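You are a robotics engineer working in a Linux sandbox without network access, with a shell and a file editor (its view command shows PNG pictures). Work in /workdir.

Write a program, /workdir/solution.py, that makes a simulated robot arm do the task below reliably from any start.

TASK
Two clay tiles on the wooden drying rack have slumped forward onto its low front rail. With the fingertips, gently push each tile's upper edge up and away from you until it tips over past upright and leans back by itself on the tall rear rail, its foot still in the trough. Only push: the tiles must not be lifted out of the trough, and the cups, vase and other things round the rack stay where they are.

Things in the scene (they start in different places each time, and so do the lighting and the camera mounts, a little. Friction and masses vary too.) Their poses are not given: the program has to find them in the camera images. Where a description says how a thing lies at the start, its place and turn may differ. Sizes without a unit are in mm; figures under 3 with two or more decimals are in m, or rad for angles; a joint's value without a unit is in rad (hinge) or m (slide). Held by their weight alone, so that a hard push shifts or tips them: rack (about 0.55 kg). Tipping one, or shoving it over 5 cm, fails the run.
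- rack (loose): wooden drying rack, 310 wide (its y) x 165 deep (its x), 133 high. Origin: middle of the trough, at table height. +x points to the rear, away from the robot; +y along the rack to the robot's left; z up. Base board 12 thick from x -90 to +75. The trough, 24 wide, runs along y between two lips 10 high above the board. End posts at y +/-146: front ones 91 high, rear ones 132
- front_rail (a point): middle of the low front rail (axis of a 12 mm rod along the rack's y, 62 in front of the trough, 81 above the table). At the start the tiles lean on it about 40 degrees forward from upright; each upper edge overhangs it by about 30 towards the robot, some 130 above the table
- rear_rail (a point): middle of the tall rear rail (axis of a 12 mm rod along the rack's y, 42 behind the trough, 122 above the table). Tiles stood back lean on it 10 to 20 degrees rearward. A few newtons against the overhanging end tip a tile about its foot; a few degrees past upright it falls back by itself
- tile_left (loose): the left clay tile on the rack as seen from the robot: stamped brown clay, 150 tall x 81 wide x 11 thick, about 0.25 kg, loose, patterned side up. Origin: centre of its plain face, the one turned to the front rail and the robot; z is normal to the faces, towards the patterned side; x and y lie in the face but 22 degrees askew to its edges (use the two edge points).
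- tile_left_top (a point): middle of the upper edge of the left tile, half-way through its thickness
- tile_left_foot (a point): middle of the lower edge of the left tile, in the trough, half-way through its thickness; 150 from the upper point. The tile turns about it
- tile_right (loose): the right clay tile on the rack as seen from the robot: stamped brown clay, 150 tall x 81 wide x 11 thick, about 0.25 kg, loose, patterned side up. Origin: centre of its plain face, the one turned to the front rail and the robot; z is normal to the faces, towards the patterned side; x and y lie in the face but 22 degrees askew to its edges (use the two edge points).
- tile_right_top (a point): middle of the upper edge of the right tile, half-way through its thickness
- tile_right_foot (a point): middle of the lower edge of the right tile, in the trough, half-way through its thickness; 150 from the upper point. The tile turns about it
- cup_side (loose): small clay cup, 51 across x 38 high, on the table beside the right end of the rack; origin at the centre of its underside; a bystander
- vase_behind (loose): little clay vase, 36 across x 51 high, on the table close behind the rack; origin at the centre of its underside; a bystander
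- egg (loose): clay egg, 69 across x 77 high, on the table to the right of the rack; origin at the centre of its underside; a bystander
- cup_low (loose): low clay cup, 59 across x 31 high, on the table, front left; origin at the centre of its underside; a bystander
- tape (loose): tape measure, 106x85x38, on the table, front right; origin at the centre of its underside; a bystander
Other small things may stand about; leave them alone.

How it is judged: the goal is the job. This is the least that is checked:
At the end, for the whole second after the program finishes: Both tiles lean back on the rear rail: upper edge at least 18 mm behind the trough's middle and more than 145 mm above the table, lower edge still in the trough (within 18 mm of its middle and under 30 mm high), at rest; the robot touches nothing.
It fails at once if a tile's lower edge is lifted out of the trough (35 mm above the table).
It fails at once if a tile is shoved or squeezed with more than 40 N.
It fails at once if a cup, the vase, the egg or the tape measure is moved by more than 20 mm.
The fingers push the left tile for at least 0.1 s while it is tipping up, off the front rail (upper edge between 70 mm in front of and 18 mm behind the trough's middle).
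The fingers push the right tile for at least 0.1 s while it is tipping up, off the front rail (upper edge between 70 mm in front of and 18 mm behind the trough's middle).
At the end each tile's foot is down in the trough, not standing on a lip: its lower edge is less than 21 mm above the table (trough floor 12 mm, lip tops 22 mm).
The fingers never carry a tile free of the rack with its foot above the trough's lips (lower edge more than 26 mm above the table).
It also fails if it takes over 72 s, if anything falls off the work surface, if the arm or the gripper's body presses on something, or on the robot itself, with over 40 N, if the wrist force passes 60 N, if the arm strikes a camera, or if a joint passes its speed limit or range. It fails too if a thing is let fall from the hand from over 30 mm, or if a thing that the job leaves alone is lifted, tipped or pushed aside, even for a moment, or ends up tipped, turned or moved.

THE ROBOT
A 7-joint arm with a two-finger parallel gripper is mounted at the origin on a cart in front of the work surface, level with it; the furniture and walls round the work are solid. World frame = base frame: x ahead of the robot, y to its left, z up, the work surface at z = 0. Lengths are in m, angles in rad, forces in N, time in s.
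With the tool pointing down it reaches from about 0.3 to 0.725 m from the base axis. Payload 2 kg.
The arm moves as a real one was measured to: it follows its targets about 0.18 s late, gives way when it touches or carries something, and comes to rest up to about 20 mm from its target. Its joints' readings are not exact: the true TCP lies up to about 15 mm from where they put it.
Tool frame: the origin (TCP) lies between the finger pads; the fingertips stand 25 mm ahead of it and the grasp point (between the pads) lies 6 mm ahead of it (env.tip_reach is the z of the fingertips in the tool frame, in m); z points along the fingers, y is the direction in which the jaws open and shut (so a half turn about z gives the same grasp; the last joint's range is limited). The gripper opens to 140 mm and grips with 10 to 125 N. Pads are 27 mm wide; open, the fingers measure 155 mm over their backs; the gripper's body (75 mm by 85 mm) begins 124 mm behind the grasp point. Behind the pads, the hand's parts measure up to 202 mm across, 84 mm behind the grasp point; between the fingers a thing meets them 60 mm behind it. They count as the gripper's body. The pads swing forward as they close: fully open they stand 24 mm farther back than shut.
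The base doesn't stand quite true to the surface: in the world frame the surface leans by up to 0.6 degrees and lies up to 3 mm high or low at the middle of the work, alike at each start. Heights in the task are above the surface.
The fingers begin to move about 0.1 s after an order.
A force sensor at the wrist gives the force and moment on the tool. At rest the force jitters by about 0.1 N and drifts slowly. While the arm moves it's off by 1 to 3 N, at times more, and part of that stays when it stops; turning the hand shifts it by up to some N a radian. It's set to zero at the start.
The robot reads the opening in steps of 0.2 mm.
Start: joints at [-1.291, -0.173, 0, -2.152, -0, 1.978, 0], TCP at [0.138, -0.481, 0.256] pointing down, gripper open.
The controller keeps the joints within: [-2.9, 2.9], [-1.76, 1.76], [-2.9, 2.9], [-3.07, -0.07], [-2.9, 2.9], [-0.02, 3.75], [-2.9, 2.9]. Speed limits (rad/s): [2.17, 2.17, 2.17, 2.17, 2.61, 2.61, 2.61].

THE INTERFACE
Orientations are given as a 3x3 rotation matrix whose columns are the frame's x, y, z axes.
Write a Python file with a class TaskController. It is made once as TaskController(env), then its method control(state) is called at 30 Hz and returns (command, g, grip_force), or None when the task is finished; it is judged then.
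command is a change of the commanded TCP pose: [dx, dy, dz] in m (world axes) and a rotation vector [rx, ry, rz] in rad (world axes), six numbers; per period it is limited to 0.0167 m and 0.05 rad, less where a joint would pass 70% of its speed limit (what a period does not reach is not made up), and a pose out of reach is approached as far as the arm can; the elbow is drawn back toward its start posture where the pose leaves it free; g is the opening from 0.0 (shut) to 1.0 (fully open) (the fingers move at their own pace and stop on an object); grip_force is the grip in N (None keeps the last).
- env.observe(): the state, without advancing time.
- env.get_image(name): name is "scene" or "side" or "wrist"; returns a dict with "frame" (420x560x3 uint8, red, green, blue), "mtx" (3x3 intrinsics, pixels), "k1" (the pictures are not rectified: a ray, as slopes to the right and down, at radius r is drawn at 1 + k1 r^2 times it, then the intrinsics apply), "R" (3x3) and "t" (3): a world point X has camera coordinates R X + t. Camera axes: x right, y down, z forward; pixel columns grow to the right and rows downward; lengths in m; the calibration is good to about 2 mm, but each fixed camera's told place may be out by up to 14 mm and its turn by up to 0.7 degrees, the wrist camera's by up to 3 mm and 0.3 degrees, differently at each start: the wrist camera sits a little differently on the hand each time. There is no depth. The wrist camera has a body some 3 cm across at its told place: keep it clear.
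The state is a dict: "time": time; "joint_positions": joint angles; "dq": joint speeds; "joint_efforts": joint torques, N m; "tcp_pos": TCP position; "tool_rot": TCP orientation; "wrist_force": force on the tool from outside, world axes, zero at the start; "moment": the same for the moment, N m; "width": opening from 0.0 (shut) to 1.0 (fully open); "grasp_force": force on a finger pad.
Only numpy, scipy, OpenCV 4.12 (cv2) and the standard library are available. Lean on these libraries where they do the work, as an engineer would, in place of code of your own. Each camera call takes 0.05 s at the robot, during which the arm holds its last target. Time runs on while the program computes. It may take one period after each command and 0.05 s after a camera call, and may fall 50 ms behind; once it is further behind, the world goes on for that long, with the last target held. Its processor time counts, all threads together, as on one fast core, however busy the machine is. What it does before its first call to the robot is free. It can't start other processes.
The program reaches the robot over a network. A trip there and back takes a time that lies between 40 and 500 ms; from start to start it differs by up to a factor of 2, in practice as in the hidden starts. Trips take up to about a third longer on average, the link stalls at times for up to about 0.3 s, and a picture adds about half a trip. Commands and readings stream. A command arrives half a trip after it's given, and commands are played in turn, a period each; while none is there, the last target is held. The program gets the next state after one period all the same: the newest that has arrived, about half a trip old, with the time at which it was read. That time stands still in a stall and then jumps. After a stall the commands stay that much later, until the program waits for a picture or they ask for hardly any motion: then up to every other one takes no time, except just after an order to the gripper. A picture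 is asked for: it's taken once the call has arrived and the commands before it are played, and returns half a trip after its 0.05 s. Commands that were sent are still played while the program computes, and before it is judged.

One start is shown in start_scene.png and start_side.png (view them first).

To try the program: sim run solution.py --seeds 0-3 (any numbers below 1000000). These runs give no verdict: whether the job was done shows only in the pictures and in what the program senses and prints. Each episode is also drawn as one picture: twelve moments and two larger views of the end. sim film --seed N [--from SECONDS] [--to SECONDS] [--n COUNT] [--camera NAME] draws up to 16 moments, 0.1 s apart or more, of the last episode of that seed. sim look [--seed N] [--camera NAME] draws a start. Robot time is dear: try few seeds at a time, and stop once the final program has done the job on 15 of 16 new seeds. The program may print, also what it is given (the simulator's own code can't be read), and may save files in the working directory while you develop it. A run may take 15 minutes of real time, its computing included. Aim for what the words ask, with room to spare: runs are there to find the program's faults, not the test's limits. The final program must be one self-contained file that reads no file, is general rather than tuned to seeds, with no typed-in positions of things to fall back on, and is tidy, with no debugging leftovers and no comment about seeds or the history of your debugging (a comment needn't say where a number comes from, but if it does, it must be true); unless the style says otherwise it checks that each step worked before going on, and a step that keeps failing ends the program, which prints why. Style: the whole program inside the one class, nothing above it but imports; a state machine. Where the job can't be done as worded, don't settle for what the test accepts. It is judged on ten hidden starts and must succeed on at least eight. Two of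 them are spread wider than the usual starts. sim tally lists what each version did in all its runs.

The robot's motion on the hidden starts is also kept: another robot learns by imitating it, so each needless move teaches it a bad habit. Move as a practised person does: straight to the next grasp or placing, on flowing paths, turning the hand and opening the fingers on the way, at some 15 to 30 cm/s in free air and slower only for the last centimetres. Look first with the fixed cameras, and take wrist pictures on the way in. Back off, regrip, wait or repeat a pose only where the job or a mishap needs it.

View /workdir/start_scene.png

View /workdir/start_side.png

```bash
cd /workdir; ls -la; sim --help; sim run --help; sim look --help; sim film --help; nproc; python3 -V
```

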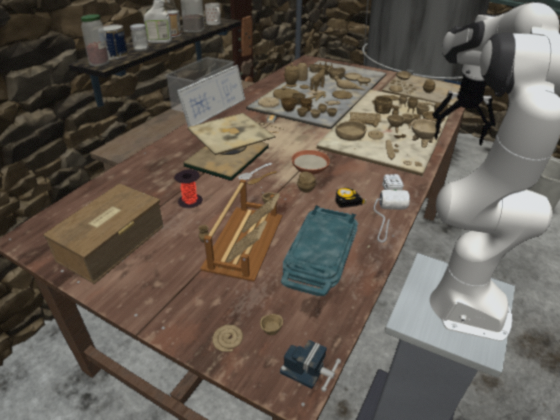

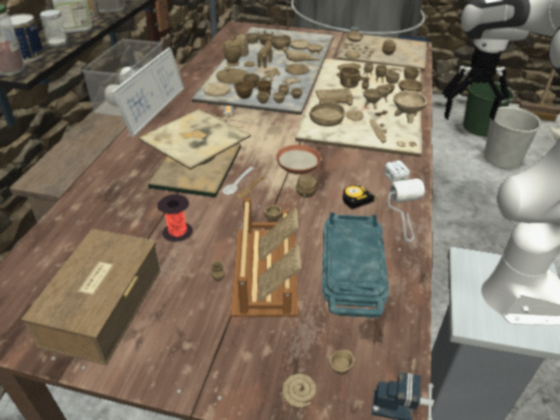

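```text
total 672
drwxr-xr-x  3 agent agent   4096 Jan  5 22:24 .
drwxr-xr-x 23 root  root    4096 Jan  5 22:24 ..
drwxr-xr-x  2 agent agent   4096 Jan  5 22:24 pics
-rw-r--r--  1 agent agent 337818 Jan  1  1970 start_scene.png
-rw-r--r--  1 agent agent 334049 Jan  1  1970 start_side.png
usage: sim [-h] {run,look,film,tally} ...

positional arguments:
  {run,look,film,tally}

options:
  -h, --help            show this help message and exit
usage: sim run [-h] [--seeds SEEDS] [--film] program

positional arguments:
  program

options:
  -h, --help     show this help message and exit
  --seeds SEEDS
  --film
usage: sim look [-h] [--seed SEED] [--camera CAMERA]

options:
  -h, --help       show this help message and exit
  --seed SEED
  --camera CAMERA
usage: sim film [-h] [--seed SEED] [--from START] [--to STOP] [--n N]
                [--camera CAMERA]

options:
  -h, --help       show this help message and exit
  --seed SEED
  --from START
  --to STOP
  --n N
  --camera CAMERA
4
Python 3.13.15
```

```bash
cd /workdir; mkdir -p d; cat > probe.py <<'E'
import numpy as np, pickle, time, os
class TaskController:
    def __init__(s, env):
        s.env=env
    def control(s, st):
        d={'st':st}
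        for n in ('scene','side','wrist'):
            d[n]=s.env.get_image(n); print(n, s.env.observe()['time'], -d[n]['R'].T@d[n]['t'], d[n]['mtx'].ravel(), d[n]['k1'])
        print(st, s.env.tip_reach)
        w=d['wrist']; print(st['tool_rot'].T@(-w['R'].T@w['t']-st['tcp_pos']), st['tool_rot'].T@w['R'].T)
        fn='d/p_%08x.pkl'%(int(d['scene']['frame'].astype(int).sum())); print('FILE',fn)
        pickle.dump(d,open(fn,'wb'))
        return None
E
time sim run probe.py --seeds 0-7; ls d pics
```

```text
seed 0: ran (1.8 s)
  peaks (forces smoothed over 0.04 s; joint_speed as a share of its limit): {'wrist_N': 0.04, 'joint_speed': 0.0}
  printed:
    scene 0.1333 [0.06084658 0.84303562 0.85814537] [420.61921814   0.         278.2566754    0.         420.61921814
     203.39219507   0.           0.           1.        ] -0.12490700262750816
    side 0.3 [0.37383474 0.94694589 0.96094079] [492.18817285   0.         287.54901035   0.         492.18817285
     216.1658344    0.           0.           1.        ] -0.0860535726794846
    wrist 0.4667 [ 0.11425934 -0.41385137  0.45402777] [300.10652456   0.         280.86308115   0.         300.10652456
     207.19059801   0.           0.           1.        ] -0.028614523179693818
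    {'time': 0.0, 'joint_positions': array([-1.29100136e+00, -1.74262705e-01,  2.20297250e-06, -2.15574067e+00,
            4.00619168e-08,  1.97826433e+00,  1.97491370e-06]), 'dq': array([-0.00108869, -0.0002733 , -0.00108213,  0.00012344,  0.00077015,
            0.00136663,  0.0001533 ]), 'joint_efforts': array([ -0.03481633, -25.48859088,  -0.12930086,  24.38080259,
             0.64934994,   2.6969447 ,   0.07939227]), 'tcp_pos': array([ 0.13764424, -0.47903808,  0.254705  ]), 'tool_rot': array([[ 2.76157341e-01, -9.61112030e-01, -8.87809193e-04],
           [-9.61107068e-01, -2.76158768e-01,  3.08855856e-03],
           [-3.21362708e-03,  3.51571812e-07, -9.99994836e-01]]), 'wrist_force': array([0., 0., 0.]), 'moment': array([-0.00161771, -0.0010464 , -0.0024333 ]), 'grasp_force': 0.0, 'width': 0.9998999999999999} 0.025
    [-0.06974987  0.0044737  -0.19909964] [[ 1.59293704e-03  9.77061784e-01  2.12950070e-01]
     [-9.99998690e-01  1.49528192e-03  6.19638830e-04]
     [ 2.87005032e-04 -2.12950778e-01  9.77062886e-01]]
    FILE d/p_041cfdf7.pkl
seed 1: ran (1.85 s)
  peaks (forces smoothed over 0.04 s; joint_speed as a share of its limit): {'wrist_N': 0.04, 'joint_speed': 0.0}
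  printed:
    scene 0.1417 [0.08045845 0.86380279 0.85326411] [420.61921814   0.         278.2566754    0.         420.61921814
     203.39219507   0.           0.           1.        ] -0.12490700262750816
    side 0.325 [0.39173883 0.9508831  0.98506921] [492.18817285   0.         287.54901035   0.         492.18817285
     216.1658344    0.           0.           1.        ] -0.0860535726794846
    wrist 0.5083 [ 0.11426014 -0.4138511   0.4540253 ] [300.10652456   0.         280.86308115   0.         300.10652456
     207.19059801   0.           0.           1.        ] -0.028614523179693818
    {'time': 0.0, 'joint_positions': array([-1.29100000e+00, -1.74261460e-01,  3.08110501e-07, -2.15574202e+00,
            4.23884880e-07,  1.97826792e+00, -7.10704429e-07]), 'dq': array([-0.00093024,  0.00012912,  0.00098524,  0.00106086,  0.00090617,
            0.00054412,  0.00046374]), 'joint_efforts': array([ -0.02663605, -25.42772179,  -0.10003886,  24.45326045,
             0.70357136,   2.7203227 ,   0.07843922]), 'tcp_pos': array([ 0.13764427, -0.47903862,  0.25470406]), 'tool_rot': array([[ 2.76159290e-01, -9.61111471e-01, -8.86878056e-04],
           [-9.61106511e-01, -2.76160714e-01,  3.08778957e-03],
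           [-3.21263085e-03, -3.37500726e-07, -9.99994839e-01]]), 'wrist_force': array([0., 0., 0.]), 'moment': array([ 0.0024012 , -0.00549384,  0.00162541]), 'grasp_force': 0.0, 'width': 0.9998999999999999} 0.025
    [-0.06975025  0.00447246 -0.19909819] [[ 1.59489194e-03  9.77062029e-01  2.12948931e-01]
     [-9.99998687e-01  1.49704307e-03  6.20739929e-04]
     [ 2.87707693e-04 -2.12949642e-01  9.77063134e-01]]
    FILE d/p_03ec6d41.pkl
seed 2: ran (1.69 s)
  peaks (forces smoothed over 0.04 s; joint_speed as a share of its limit): {'wrist_N': 0.04, 'joint_speed': 0.0}
  printed:
    scene 0.1083 [0.05362092 0.84917499 0.85889198] [420.61921814   0.         278.2566754    0.         420.61921814
     203.39219507   0.           0.           1.        ] -0.12490700262750816
    side 0.2333 [0.39901676 0.95079125 0.98154048] [492.18817285   0.         287.54901035   0.         492.18817285
     216.1658344    0.           0.           1.        ] -0.0860535726794846
    wrist 0.3667 [ 0.1142641  -0.41384687  0.45402463] [300.10652456   0.         280.86308115   0.         300.10652456
     207.19059801   0.           0.           1.        ] -0.028614523179693818
    {'time': 0.0, 'joint_positions': array([-1.29099817e+00, -1.74261414e-01,  1.18198710e-06, -2.15574079e+00,
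           -1.05437473e-06,  1.97826901e+00,  1.94804117e-07]), 'dq': array([ 6.70386551e-04,  5.61463632e-04,  4.64666458e-04, -6.66533449e-04,
            7.72400992e-04, -8.78504832e-06,  1.28783755e-04]), 'joint_efforts': array([-3.59144343e-02, -2.54835927e+01, -1.91012555e-01,  2.43801387e+01,
            6.66025678e-01,  2.70107580e+00,  1.35527055e-02]), 'tcp_pos': array([ 0.1376454 , -0.47903918,  0.25470471]), 'tool_rot': array([[ 2.76161569e-01, -9.61110816e-01, -8.87709731e-04],
           [-9.61105864e-01, -2.76162996e-01,  3.08518947e-03],
           [-3.21036155e-03,  1.17226096e-06, -9.99994847e-01]]), 'wrist_force': array([0., 0., 0.]), 'moment': array([ 0.00060473,  0.00315494, -0.0017183 ]), 'grasp_force': 0.0, 'width': 0.9998999999999999} 0.025
    [-0.06975361  0.00446856 -0.19909701] [[ 1.59754014e-03  9.77062506e-01  2.12946723e-01]
     [-9.99998683e-01  1.49997309e-03  6.19735139e-04]
     [ 2.86105614e-04 -2.12947432e-01  9.77063616e-01]]
    FILE d/p_040e2135.pkl
seed 3: ran (1.85 s)
  peaks (forces smoothed over 0.04 s; joint_speed as a share of its limit): {'wrist_N': 0.04, 'joint_speed': 0.0}
  printed:
    scene 0.1417 [0.06579691 0.86261284 0.86380963] [420.61921814   0.         278.2566754    0.         420.61921814
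     203.39219507   0.           0.           1.        ] -0.12490700262750816
    side 0.325 [0.37334681 0.95192375 0.97974931] [492.18817285   0.         287.54901035   0.         492.18817285
     216.1658344    0.           0.           1.        ] -0.0860535726794846
    wrist 0.5083 [ 0.11426097 -0.41384998  0.45402602] [300.10652456   0.         280.86308115   0.         300.10652456
     207.19059801   0.           0.           1.        ] -0.028614523179693818
    {'time': 0.0, 'joint_positions': array([-1.29099949e+00, -1.74261658e-01, -1.75098804e-07, -2.15574095e+00,
            2.25258385e-06,  1.97826721e+00,  6.23248599e-07]), 'dq': array([ 1.04764405e-04,  7.75324191e-04, -3.98553558e-04, -4.14238193e-04,
            2.47420154e-04, -9.37713248e-04, -1.25254941e-05]), 'joint_efforts': array([  0.02588357, -25.45759951,  -0.15923347,  24.32454977,
             0.66444319,   2.73640575,   0.09114286]), 'tcp_pos': array([ 0.13764482, -0.47903869,  0.2547046 ]), 'tool_rot': array([[ 2.76157346e-01, -9.61112031e-01, -8.85031136e-04],
           [-9.61107071e-01, -2.76158764e-01,  3.08774447e-03],
           [-3.21207747e-03, -2.09363473e-06, -9.99994841e-01]]), 'wrist_force': array([0., 0., 0.]), 'moment': array([-0.00159811, -0.00222165, -0.0033973 ]), 'grasp_force': 0.0, 'width': 0.9998999999999999} 0.025
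    [-0.06975118  0.00447165 -0.19909841] [[ 1.59303893e-03  9.77062164e-01  2.12948327e-01]
     [-9.99998689e-01  1.49485722e-03  6.22068330e-04]
     [ 2.89472083e-04 -2.12949039e-01  9.77063265e-01]]
    FILE d/p_03a1048a.pkl
seed 4: ran (1.77 s)
  peaks (forces smoothed over 0.04 s; joint_speed as a share of its limit): {'wrist_N': 0.04, 'joint_speed': 0.0}
  printed:
    scene 0.125 [0.07097975 0.87148334 0.88193556] [420.61921814   0.         278.2566754    0.         420.61921814
     203.39219507   0.           0.           1.        ] -0.12490700262750816
    side 0.2833 [0.38134002 0.94939752 0.98644293] [492.18817285   0.         287.54901035   0.         492.18817285
     216.1658344    0.           0.           1.        ] -0.0860535726794846
    wrist 0.4333 [ 0.11425904 -0.41385247  0.45402496] [300.10652456   0.         280.86308115   0.         300.10652456
     207.19059801   0.           0.           1.        ] -0.028614523179693818
    {'time': 0.0, 'joint_positions': array([-1.29099968e+00, -1.74261403e-01,  7.98306488e-07, -2.15573986e+00,
            7.07314205e-07,  1.97826711e+00, -2.32526033e-06]), 'dq': array([-3.18394110e-04, -3.05720593e-04, -6.82181339e-04,  3.79000597e-04,
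            6.63012238e-04, -4.95457342e-04, -1.53350260e-05]), 'joint_efforts': array([-1.40704989e-02, -2.55328544e+01, -1.81477012e-01,  2.43913013e+01,
            6.36753081e-01,  2.78120874e+00, -1.19282758e-03]), 'tcp_pos': array([ 0.13764489, -0.47903907,  0.25470498]), 'tool_rot': array([[ 2.76161506e-01, -9.61110835e-01, -8.86354469e-04],
           [-9.61105878e-01, -2.76162929e-01,  3.08659255e-03],
           [-3.21133578e-03, -5.17556311e-07, -9.99994844e-01]]), 'wrist_force': array([0., 0., 0.]), 'moment': array([ 0.0063102 , -0.00453225,  0.00677643]), 'grasp_force': 0.0, 'width': 0.9998999999999999} 0.025
    [-0.06974958  0.00447417 -0.19909702] [[ 1.59738767e-03  9.77062233e-01  2.12947977e-01]
     [-9.99998683e-01  1.49946147e-03  6.21364896e-04]
     [ 2.87804887e-04 -2.12948689e-01  9.77063341e-01]]
    FILE d/p_03f73969.pkl
seed 5: ran (1.82 s)
  peaks (forces smoothed over 0.04 s; joint_speed as a share of its limit): {'wrist_N': 0.04, 'joint_speed': 0.0}
  printed:
    scene 0.1333 [0.0696722  0.87613118 0.85757306] [420.61921814   0.         278.2566754    0.         420.61921814
     203.39219507   0.           0.           1.        ] -0.12490700262750816
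    side 0.3083 [0.39925438 0.94083164 0.9742595 ] [492.18817285   0.         287.54901035   0.         492.18817285
     216.1658344    0.           0.           1.        ] -0.0860535726794846
    wrist 0.4833 [ 0.11426382 -0.41384689  0.45402599] [300.10652456   0.         280.86308115   0.         300.10652456
     207.19059801   0.           0.           1.        ] -0.028614523179693818
    {'time': 0.0, 'joint_positions': array([-1.29099939e+00, -1.74262844e-01,  4.45008772e-07, -2.15574302e+00,
            9.65425542e-07,  1.97826541e+00, -2.73678766e-06]), 'dq': array([-0.00053658, -0.00078506,  0.0001448 ,  0.00010655,  0.00072506,
           -0.00164506, -0.00064359]), 'joint_efforts': array([ 1.13178524e-02, -2.55476384e+01, -1.25689513e-01,  2.42965321e+01,
            6.25769107e-01,  2.68595906e+00,  1.04232028e-01]), 'tcp_pos': array([ 0.13764446, -0.47903741,  0.25470406]), 'tool_rot': array([[ 2.76161748e-01, -9.61110765e-01, -8.87014354e-04],
           [-9.61105798e-01, -2.76163173e-01,  3.08996968e-03],
           [-3.21476382e-03, -8.16790027e-07, -9.99994833e-01]]), 'wrist_force': array([0., 0., 0.]), 'moment': array([-0.00053328,  0.00142743,  0.00228819]), 'grasp_force': 0.0, 'width': 0.9998999999999999} 0.025
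    [-0.06975259  0.004468   -0.19909872] [[ 1.59752113e-03  9.77061573e-01  2.12951003e-01]
     [-9.99998682e-01  1.49952411e-03  6.21699990e-04]
     [ 2.88114006e-04 -2.12951716e-01  9.77062682e-01]]
    FILE d/p_03c22f34.pkl
seed 6: ran (1.85 s)
  peaks (forces smoothed over 0.04 s; joint_speed as a share of its limit): {'wrist_N': 0.04, 'joint_speed': 0.0}
  printed:
    scene 0.1417 [0.08042409 0.87806265 0.88329778] [420.61921814   0.         278.2566754    0.         420.61921814
     203.39219507   0.           0.           1.        ] -0.12490700262750816
    side 0.325 [0.37331616 0.94833291 0.99265598] [492.18817285   0.         287.54901035   0.         492.18817285
     216.1658344    0.           0.           1.        ] -0.0860535726794846
    wrist 0.5083 [ 0.1142602  -0.41385104  0.45402529] [300.10652456   0.         280.86308115   0.         300.10652456
     207.19059801   0.           0.           1.        ] -0.028614523179693818
    {'time': 0.0, 'joint_positions': array([-1.29100148e+00, -1.74263067e-01,  3.95932440e-07, -2.15574153e+00,
           -1.50592078e-06,  1.97826878e+00, -3.85913828e-07]), 'dq': array([ 6.63382187e-05, -3.90549118e-04, -5.30501843e-04,  4.59151470e-04,
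            4.67967192e-04, -5.61660290e-04,  8.72831369e-05]), 'joint_efforts': array([  0.03754946, -25.43087599,  -0.12670317,  24.39172193,
             0.5988726 ,   2.73227649,   0.0359416 ]), 'tcp_pos': array([ 0.13764328, -0.47903953,  0.25470516]), 'tool_rot': array([[ 2.76158375e-01, -9.61111733e-01, -8.87776440e-04],
           [-9.61106784e-01, -2.76159802e-01,  3.08446140e-03],
           [-3.20968020e-03,  1.44811058e-06, -9.99994849e-01]]), 'wrist_force': array([0., 0., 0.]), 'moment': array([0.00277613, 0.00101026, 0.00128759]), 'grasp_force': 0.0, 'width': 0.9998999999999999} 0.025
    [-0.0697503   0.0044716  -0.19909727] [[ 1.59393673e-03  9.77062659e-01  2.12946049e-01]
     [-9.99998689e-01  1.49649019e-03  6.18795030e-04]
     [ 2.85929845e-04 -2.12946756e-01  9.77063763e-01]]
    FILE d/p_037fce45.pkl
seed 7: ran (1.8 s)
  peaks (forces smoothed over 0.04 s; joint_speed as a share of its limit): {'wrist_N': 0.04, 'joint_speed': 0.0}
  printed:
    scene 0.1333 [0.04548211 0.85631834 0.8515985 ] [420.61921814   0.         278.2566754    0.         420.61921814
     203.39219507   0.           0.           1.        ] -0.12490700262750816
    side 0.3 [0.37325642 0.93213236 0.95923842] [492.18817285   0.         287.54901035   0.         492.18817285
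     216.1658344    0.           0.           1.        ] -0.0860535726794846
    wrist 0.4667 [ 0.11425938 -0.41385281  0.45402178] [300.10652456   0.         280.86308115   0.         300.10652456
     207.19059801   0.           0.           1.        ] -0.028614523179693818
    {'time': 0.0, 'joint_positions': array([-1.29100098e+00, -1.74261357e-01,  1.06429448e-07, -2.15574354e+00,
            7.18267334e-07,  1.97826585e+00, -4.57333651e-07]), 'dq': array([ 4.39557471e-05,  2.70589486e-04,  7.04525848e-04, -4.97574127e-04,
            6.46725205e-04,  1.45529745e-04, -4.21116578e-04]), 'joint_efforts': array([  0.09008103, -25.52579971,  -0.22793789,  24.44804988,
             0.63227764,   2.63150421,   0.08386602]), 'tcp_pos': array([ 0.13764342, -0.47903751,  0.25470311]), 'tool_rot': array([[ 2.76157796e-01, -9.61111900e-01, -8.87603315e-04],
           [-9.61106928e-01, -2.76159222e-01,  3.09143276e-03],
           [-3.21633265e-03, -6.41559531e-07, -9.99994828e-01]]), 'wrist_force': array([0., 0., 0.]), 'moment': array([-0.00338875,  0.0022694 ,  0.00614794]), 'grasp_force': 0.0, 'width': 0.9998999999999999} 0.025
    [-0.06974823  0.0044732  -0.19909538] [[ 1.59365796e-03  9.77061219e-01  2.12952659e-01]
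     [-9.99998689e-01  1.49575821e-03  6.20835320e-04]
     [ 2.88068428e-04 -2.12953369e-01  9.77062321e-01]]
    FILE d/p_03e900d5.pkl
8 run
d:
p_037fce45.pkl
p_03a1048a.pkl
p_03c22f34.pkl
p_03e900d5.pkl
p_03ec6d41.pkl
p_03f73969.pkl
p_040e2135.pkl
p_041cfdf7.pkl

pics:

real	0m13.123s
user	0m0.022s
sys	0m0.004s
```

```bash
cd /workdir; i=0; for f in 041cfdf7 03ec6d41 040e2135 03a1048a 03f73969 03c22f34 037fce45 03e900d5; do mv d/p_$f.pkl d/s$i.pkl; i=$((i+1)); done
cat > u.py <<'E'
import numpy as np, cv2, pickle
def load(i): return pickle.load(open(f'd/s{i}.pkl','rb'))
def proj(c,X):
    p=np.asarray(X,float)@c['R'].T+c['t']; n=p[...,:2]/p[...,2:]
    n=n*(1+c['k1']*(n**2).sum(-1,keepdims=True)); return n*np.diag(c['mtx'])[:2]+c['mtx'][:2,2]
def back(c,uv,z):
    d=(np.asarray(uv,float)-c['mtx'][:2,2])/np.diag(c['mtx'])[:2]; n=d.copy()
    for _ in range(10): n=d/(1+c['k1']*(n**2).sum())
    r=c['R'].T@np.r_[n,1]; o=-c['R'].T@c['t']; return o+r*(z-o[2])/r[2]
E
cat > v.py <<'E'
from u import *
d=load(0); print(back(d['side'],(265,265),0))
for cam in ('scene','side'):
    T=[]
    for i in range(8):
        c=load(i)[cam]; u,v=proj(c,[.57,.1,.05]).astype(int)
        T.append(cv2.resize(c['frame'][v-100:v+100,u-100:u+100,::-1],None,fx=2.5,fy=2.5,interpolation=cv2.INTER_CUBIC))
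    cv2.imwrite(f'{cam}.png',np.vstack([np.hstack(T[:4]),np.hstack(T[4:])]))
E
python3 v.py
```

View /workdir/side.png

View /workdir/scene.png

```text
[0.61346007 0.06127791 0.        ]
```

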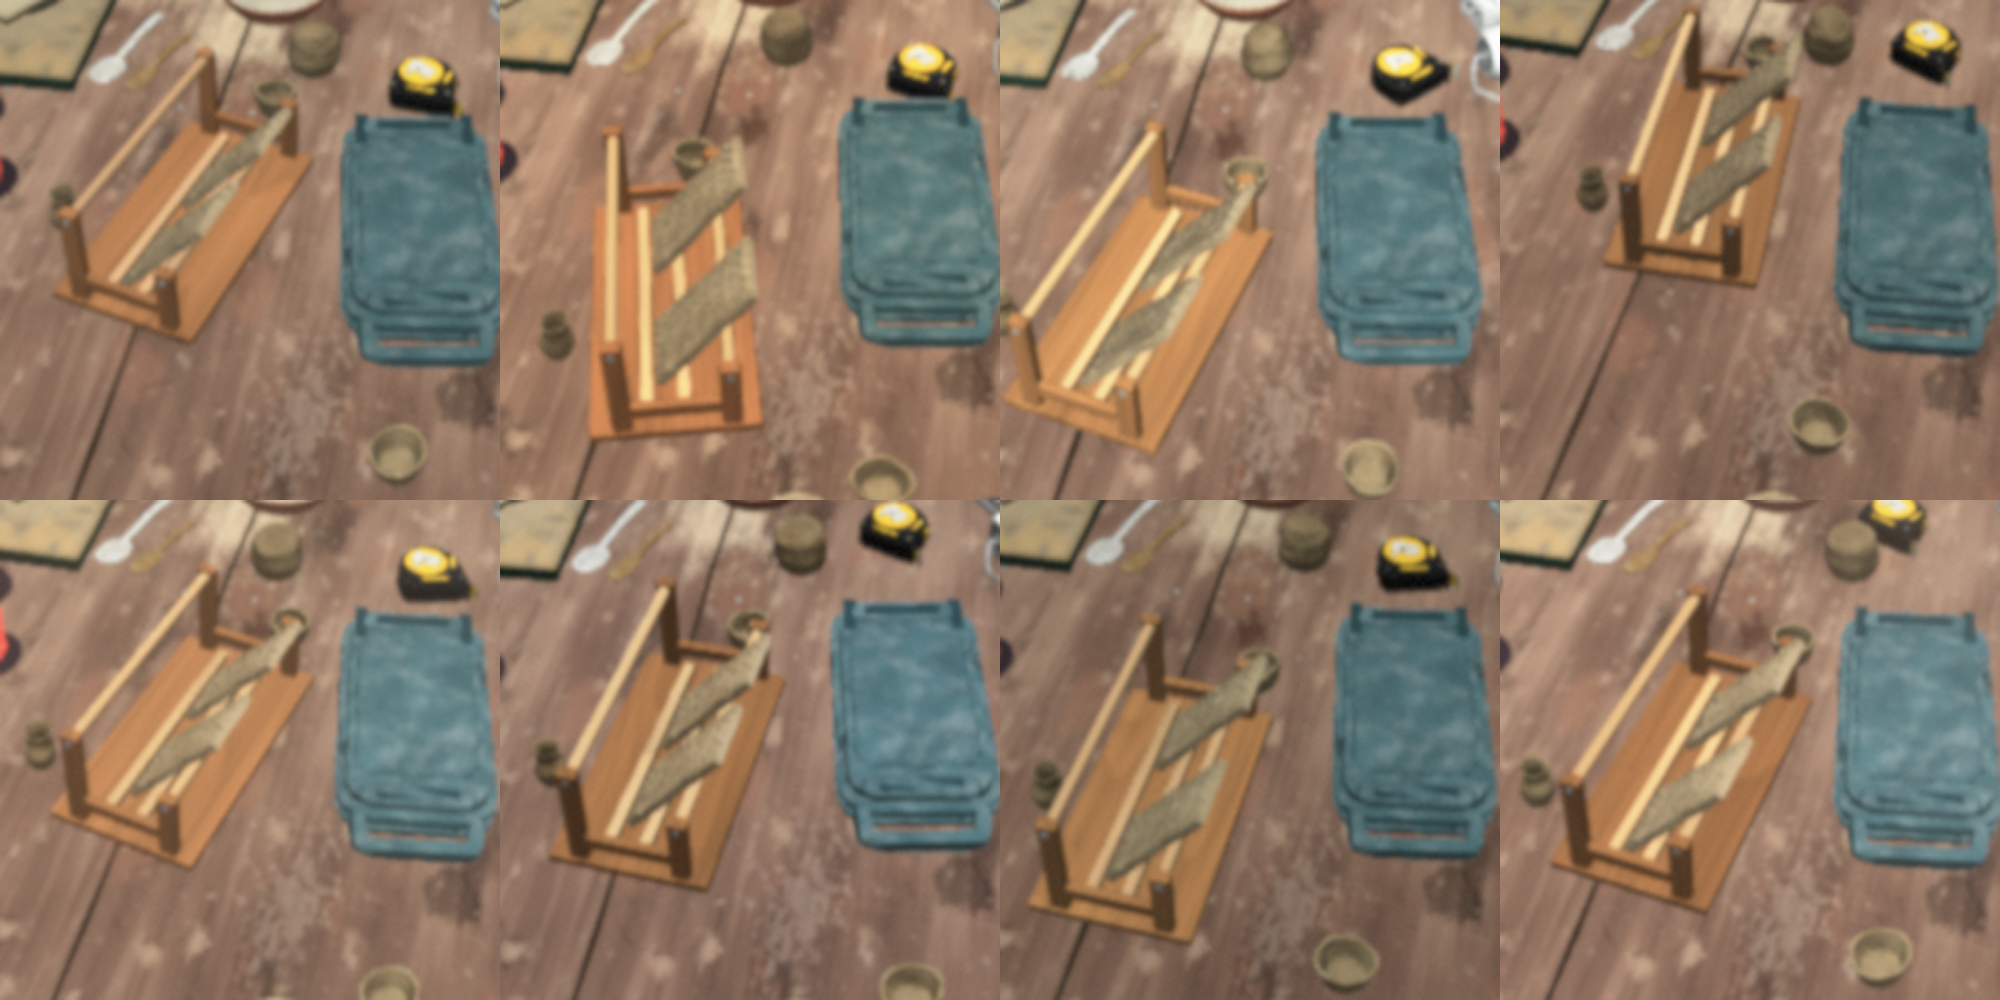

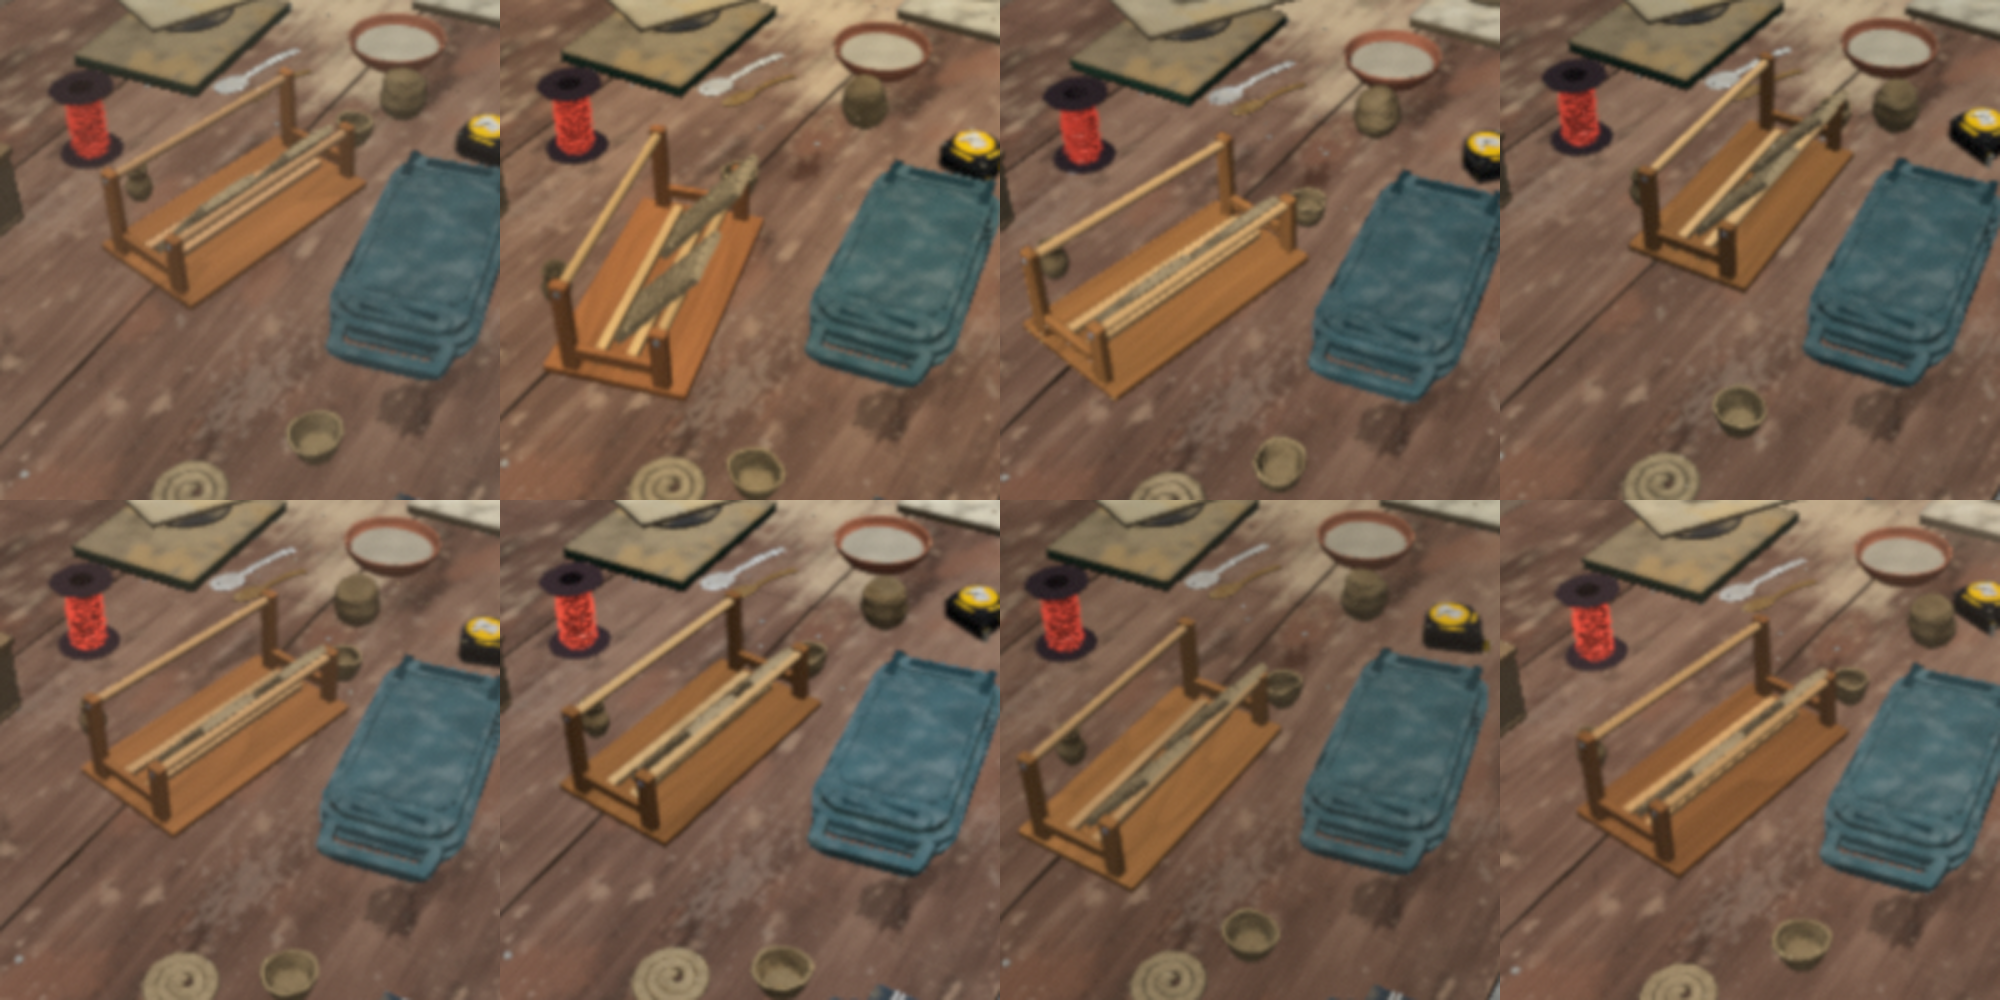

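```bash
cd /workdir; cat > v.py <<'E'
from u import *
rows=[]
for k in range(3):
    T=[]
    for i in (0,1,2,6):
        c=load(i)['side']; f=np.log(c['frame'].astype(np.float32)+10)
        g=[(f[...,0]-f[...,2])*200,(f[...,1]-f[...,2])*350,(f[...,0]-f[...,1])*400][k]
        T.append(np.clip(g,0,255).astype(np.uint8)[60:,30:480])
    rows.append(np.hstack(T))
cv2.imwrite('a.png',np.vstack(rows))
cv2.imwrite('b.png',cv2.resize(load(0)['wrist']['frame'][...,::-1],None,fx=2,fy=2))
from scipy.optimize import least_squares
def fk(q):
    a=[0,0,0,.0825,-.0825,0,.088];d=[.333,0,.316,0,.384,0,.107];al=np.array([0,-1,1,1,-1,1,1])*np.pi/2
    T=np.eye(4)
    for i in range(7):
        c,s,ca,sa=np.cos(q[i]),np.sin(q[i]),np.cos(al[i]),np.sin(al[i])
        T=T@np.array([[c,-s,0,a[i]],[s*ca,c*ca,-sa,-d[i]*sa],[s*sa,c*sa,ca,d[i]*ca],[0,0,0,1]])
    return T
st=load(0)['st'];T=fk(st['joint_positions']);off=T[:3,:3].T@(st['tcp_pos']-T[:3,3]);print(off)
for tilt in (0,10,15,25,45):
  for r,z in ((.38,.11),(.42,.11),(.48,.11),(.42,.22),(.72,.14)):
    t=np.radians(tilt)
    def f(v):
        T=fk([0,v[0],0,v[1],0,v[2],0]);p=T[:3,3]+T[:3,:3]@off;return [p[0]-r,p[2]-z,T[0,2]-np.sin(t)]
    s=least_squares(f,[0,-2.2,2.2]);print(tilt,r,z,s.x.round(2),round(s.cost,6))
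E
python3 v.py
```

View /workdir/a.png

View /workdir/b.png

```text
[ 7.3092787e-17 -7.1603910e-16  2.1886600e-01]
0 0.38 0.11 [-0.35 -2.74  2.38] 0.0
0 0.42 0.11 [-0.23 -2.62  2.39] 0.0
0 0.48 0.11 [-0.06 -2.42  2.37] 0.0
0 0.42 0.22 [-0.39 -2.46  2.07] 0.0
0 0.72 0.14 [ 0.6  -1.38  1.99] 0.0
10 0.38 0.11 [-0.5  -2.92  2.6 ] 0.0
10 0.42 0.11 [-0.35 -2.8   2.62] 0.0
10 0.48 0.11 [-0.17 -2.62  2.62] 0.0
10 0.42 0.22 [-0.56 -2.65  2.26] 0.0
10 0.72 0.14 [ 0.44 -1.7   2.32] 0.0
15 0.38 0.11 [-0.56 -3.01  2.71] 0.0
15 0.42 0.11 [-0.41 -2.89  2.75] 0.0
15 0.48 0.11 [-0.21 -2.71  2.76] 0.0
15 0.42 0.22 [-0.64 -2.74  2.37] 0.0
15 0.72 0.14 [ 0.38 -1.83  2.47] 0.0
25 0.38 0.11 [-0.65 -3.18  2.96] 0.0
25 0.42 0.11 [-0.47 -3.06  3.03] 0.0
25 0.48 0.11 [-0.26 -2.88  3.05] 0.0
25 0.42 0.22 [-0.79 -2.92  2.57] 0.0
25 0.72 0.14 [ 0.3  -2.05  2.79] 0.0
45 0.38 0.11 [-2.26 -3.83  2.36] 0.0
45 0.42 0.11 [-0.17 -3.27  3.88] 0.0
45 0.48 0.11 [-0.05 -3.09  3.83] 0.0
45 0.42 0.22 [-0.98 -3.27  3.07] 0.0
45 0.72 0.14 [ 0.31 -2.35  3.44] 0.0
```

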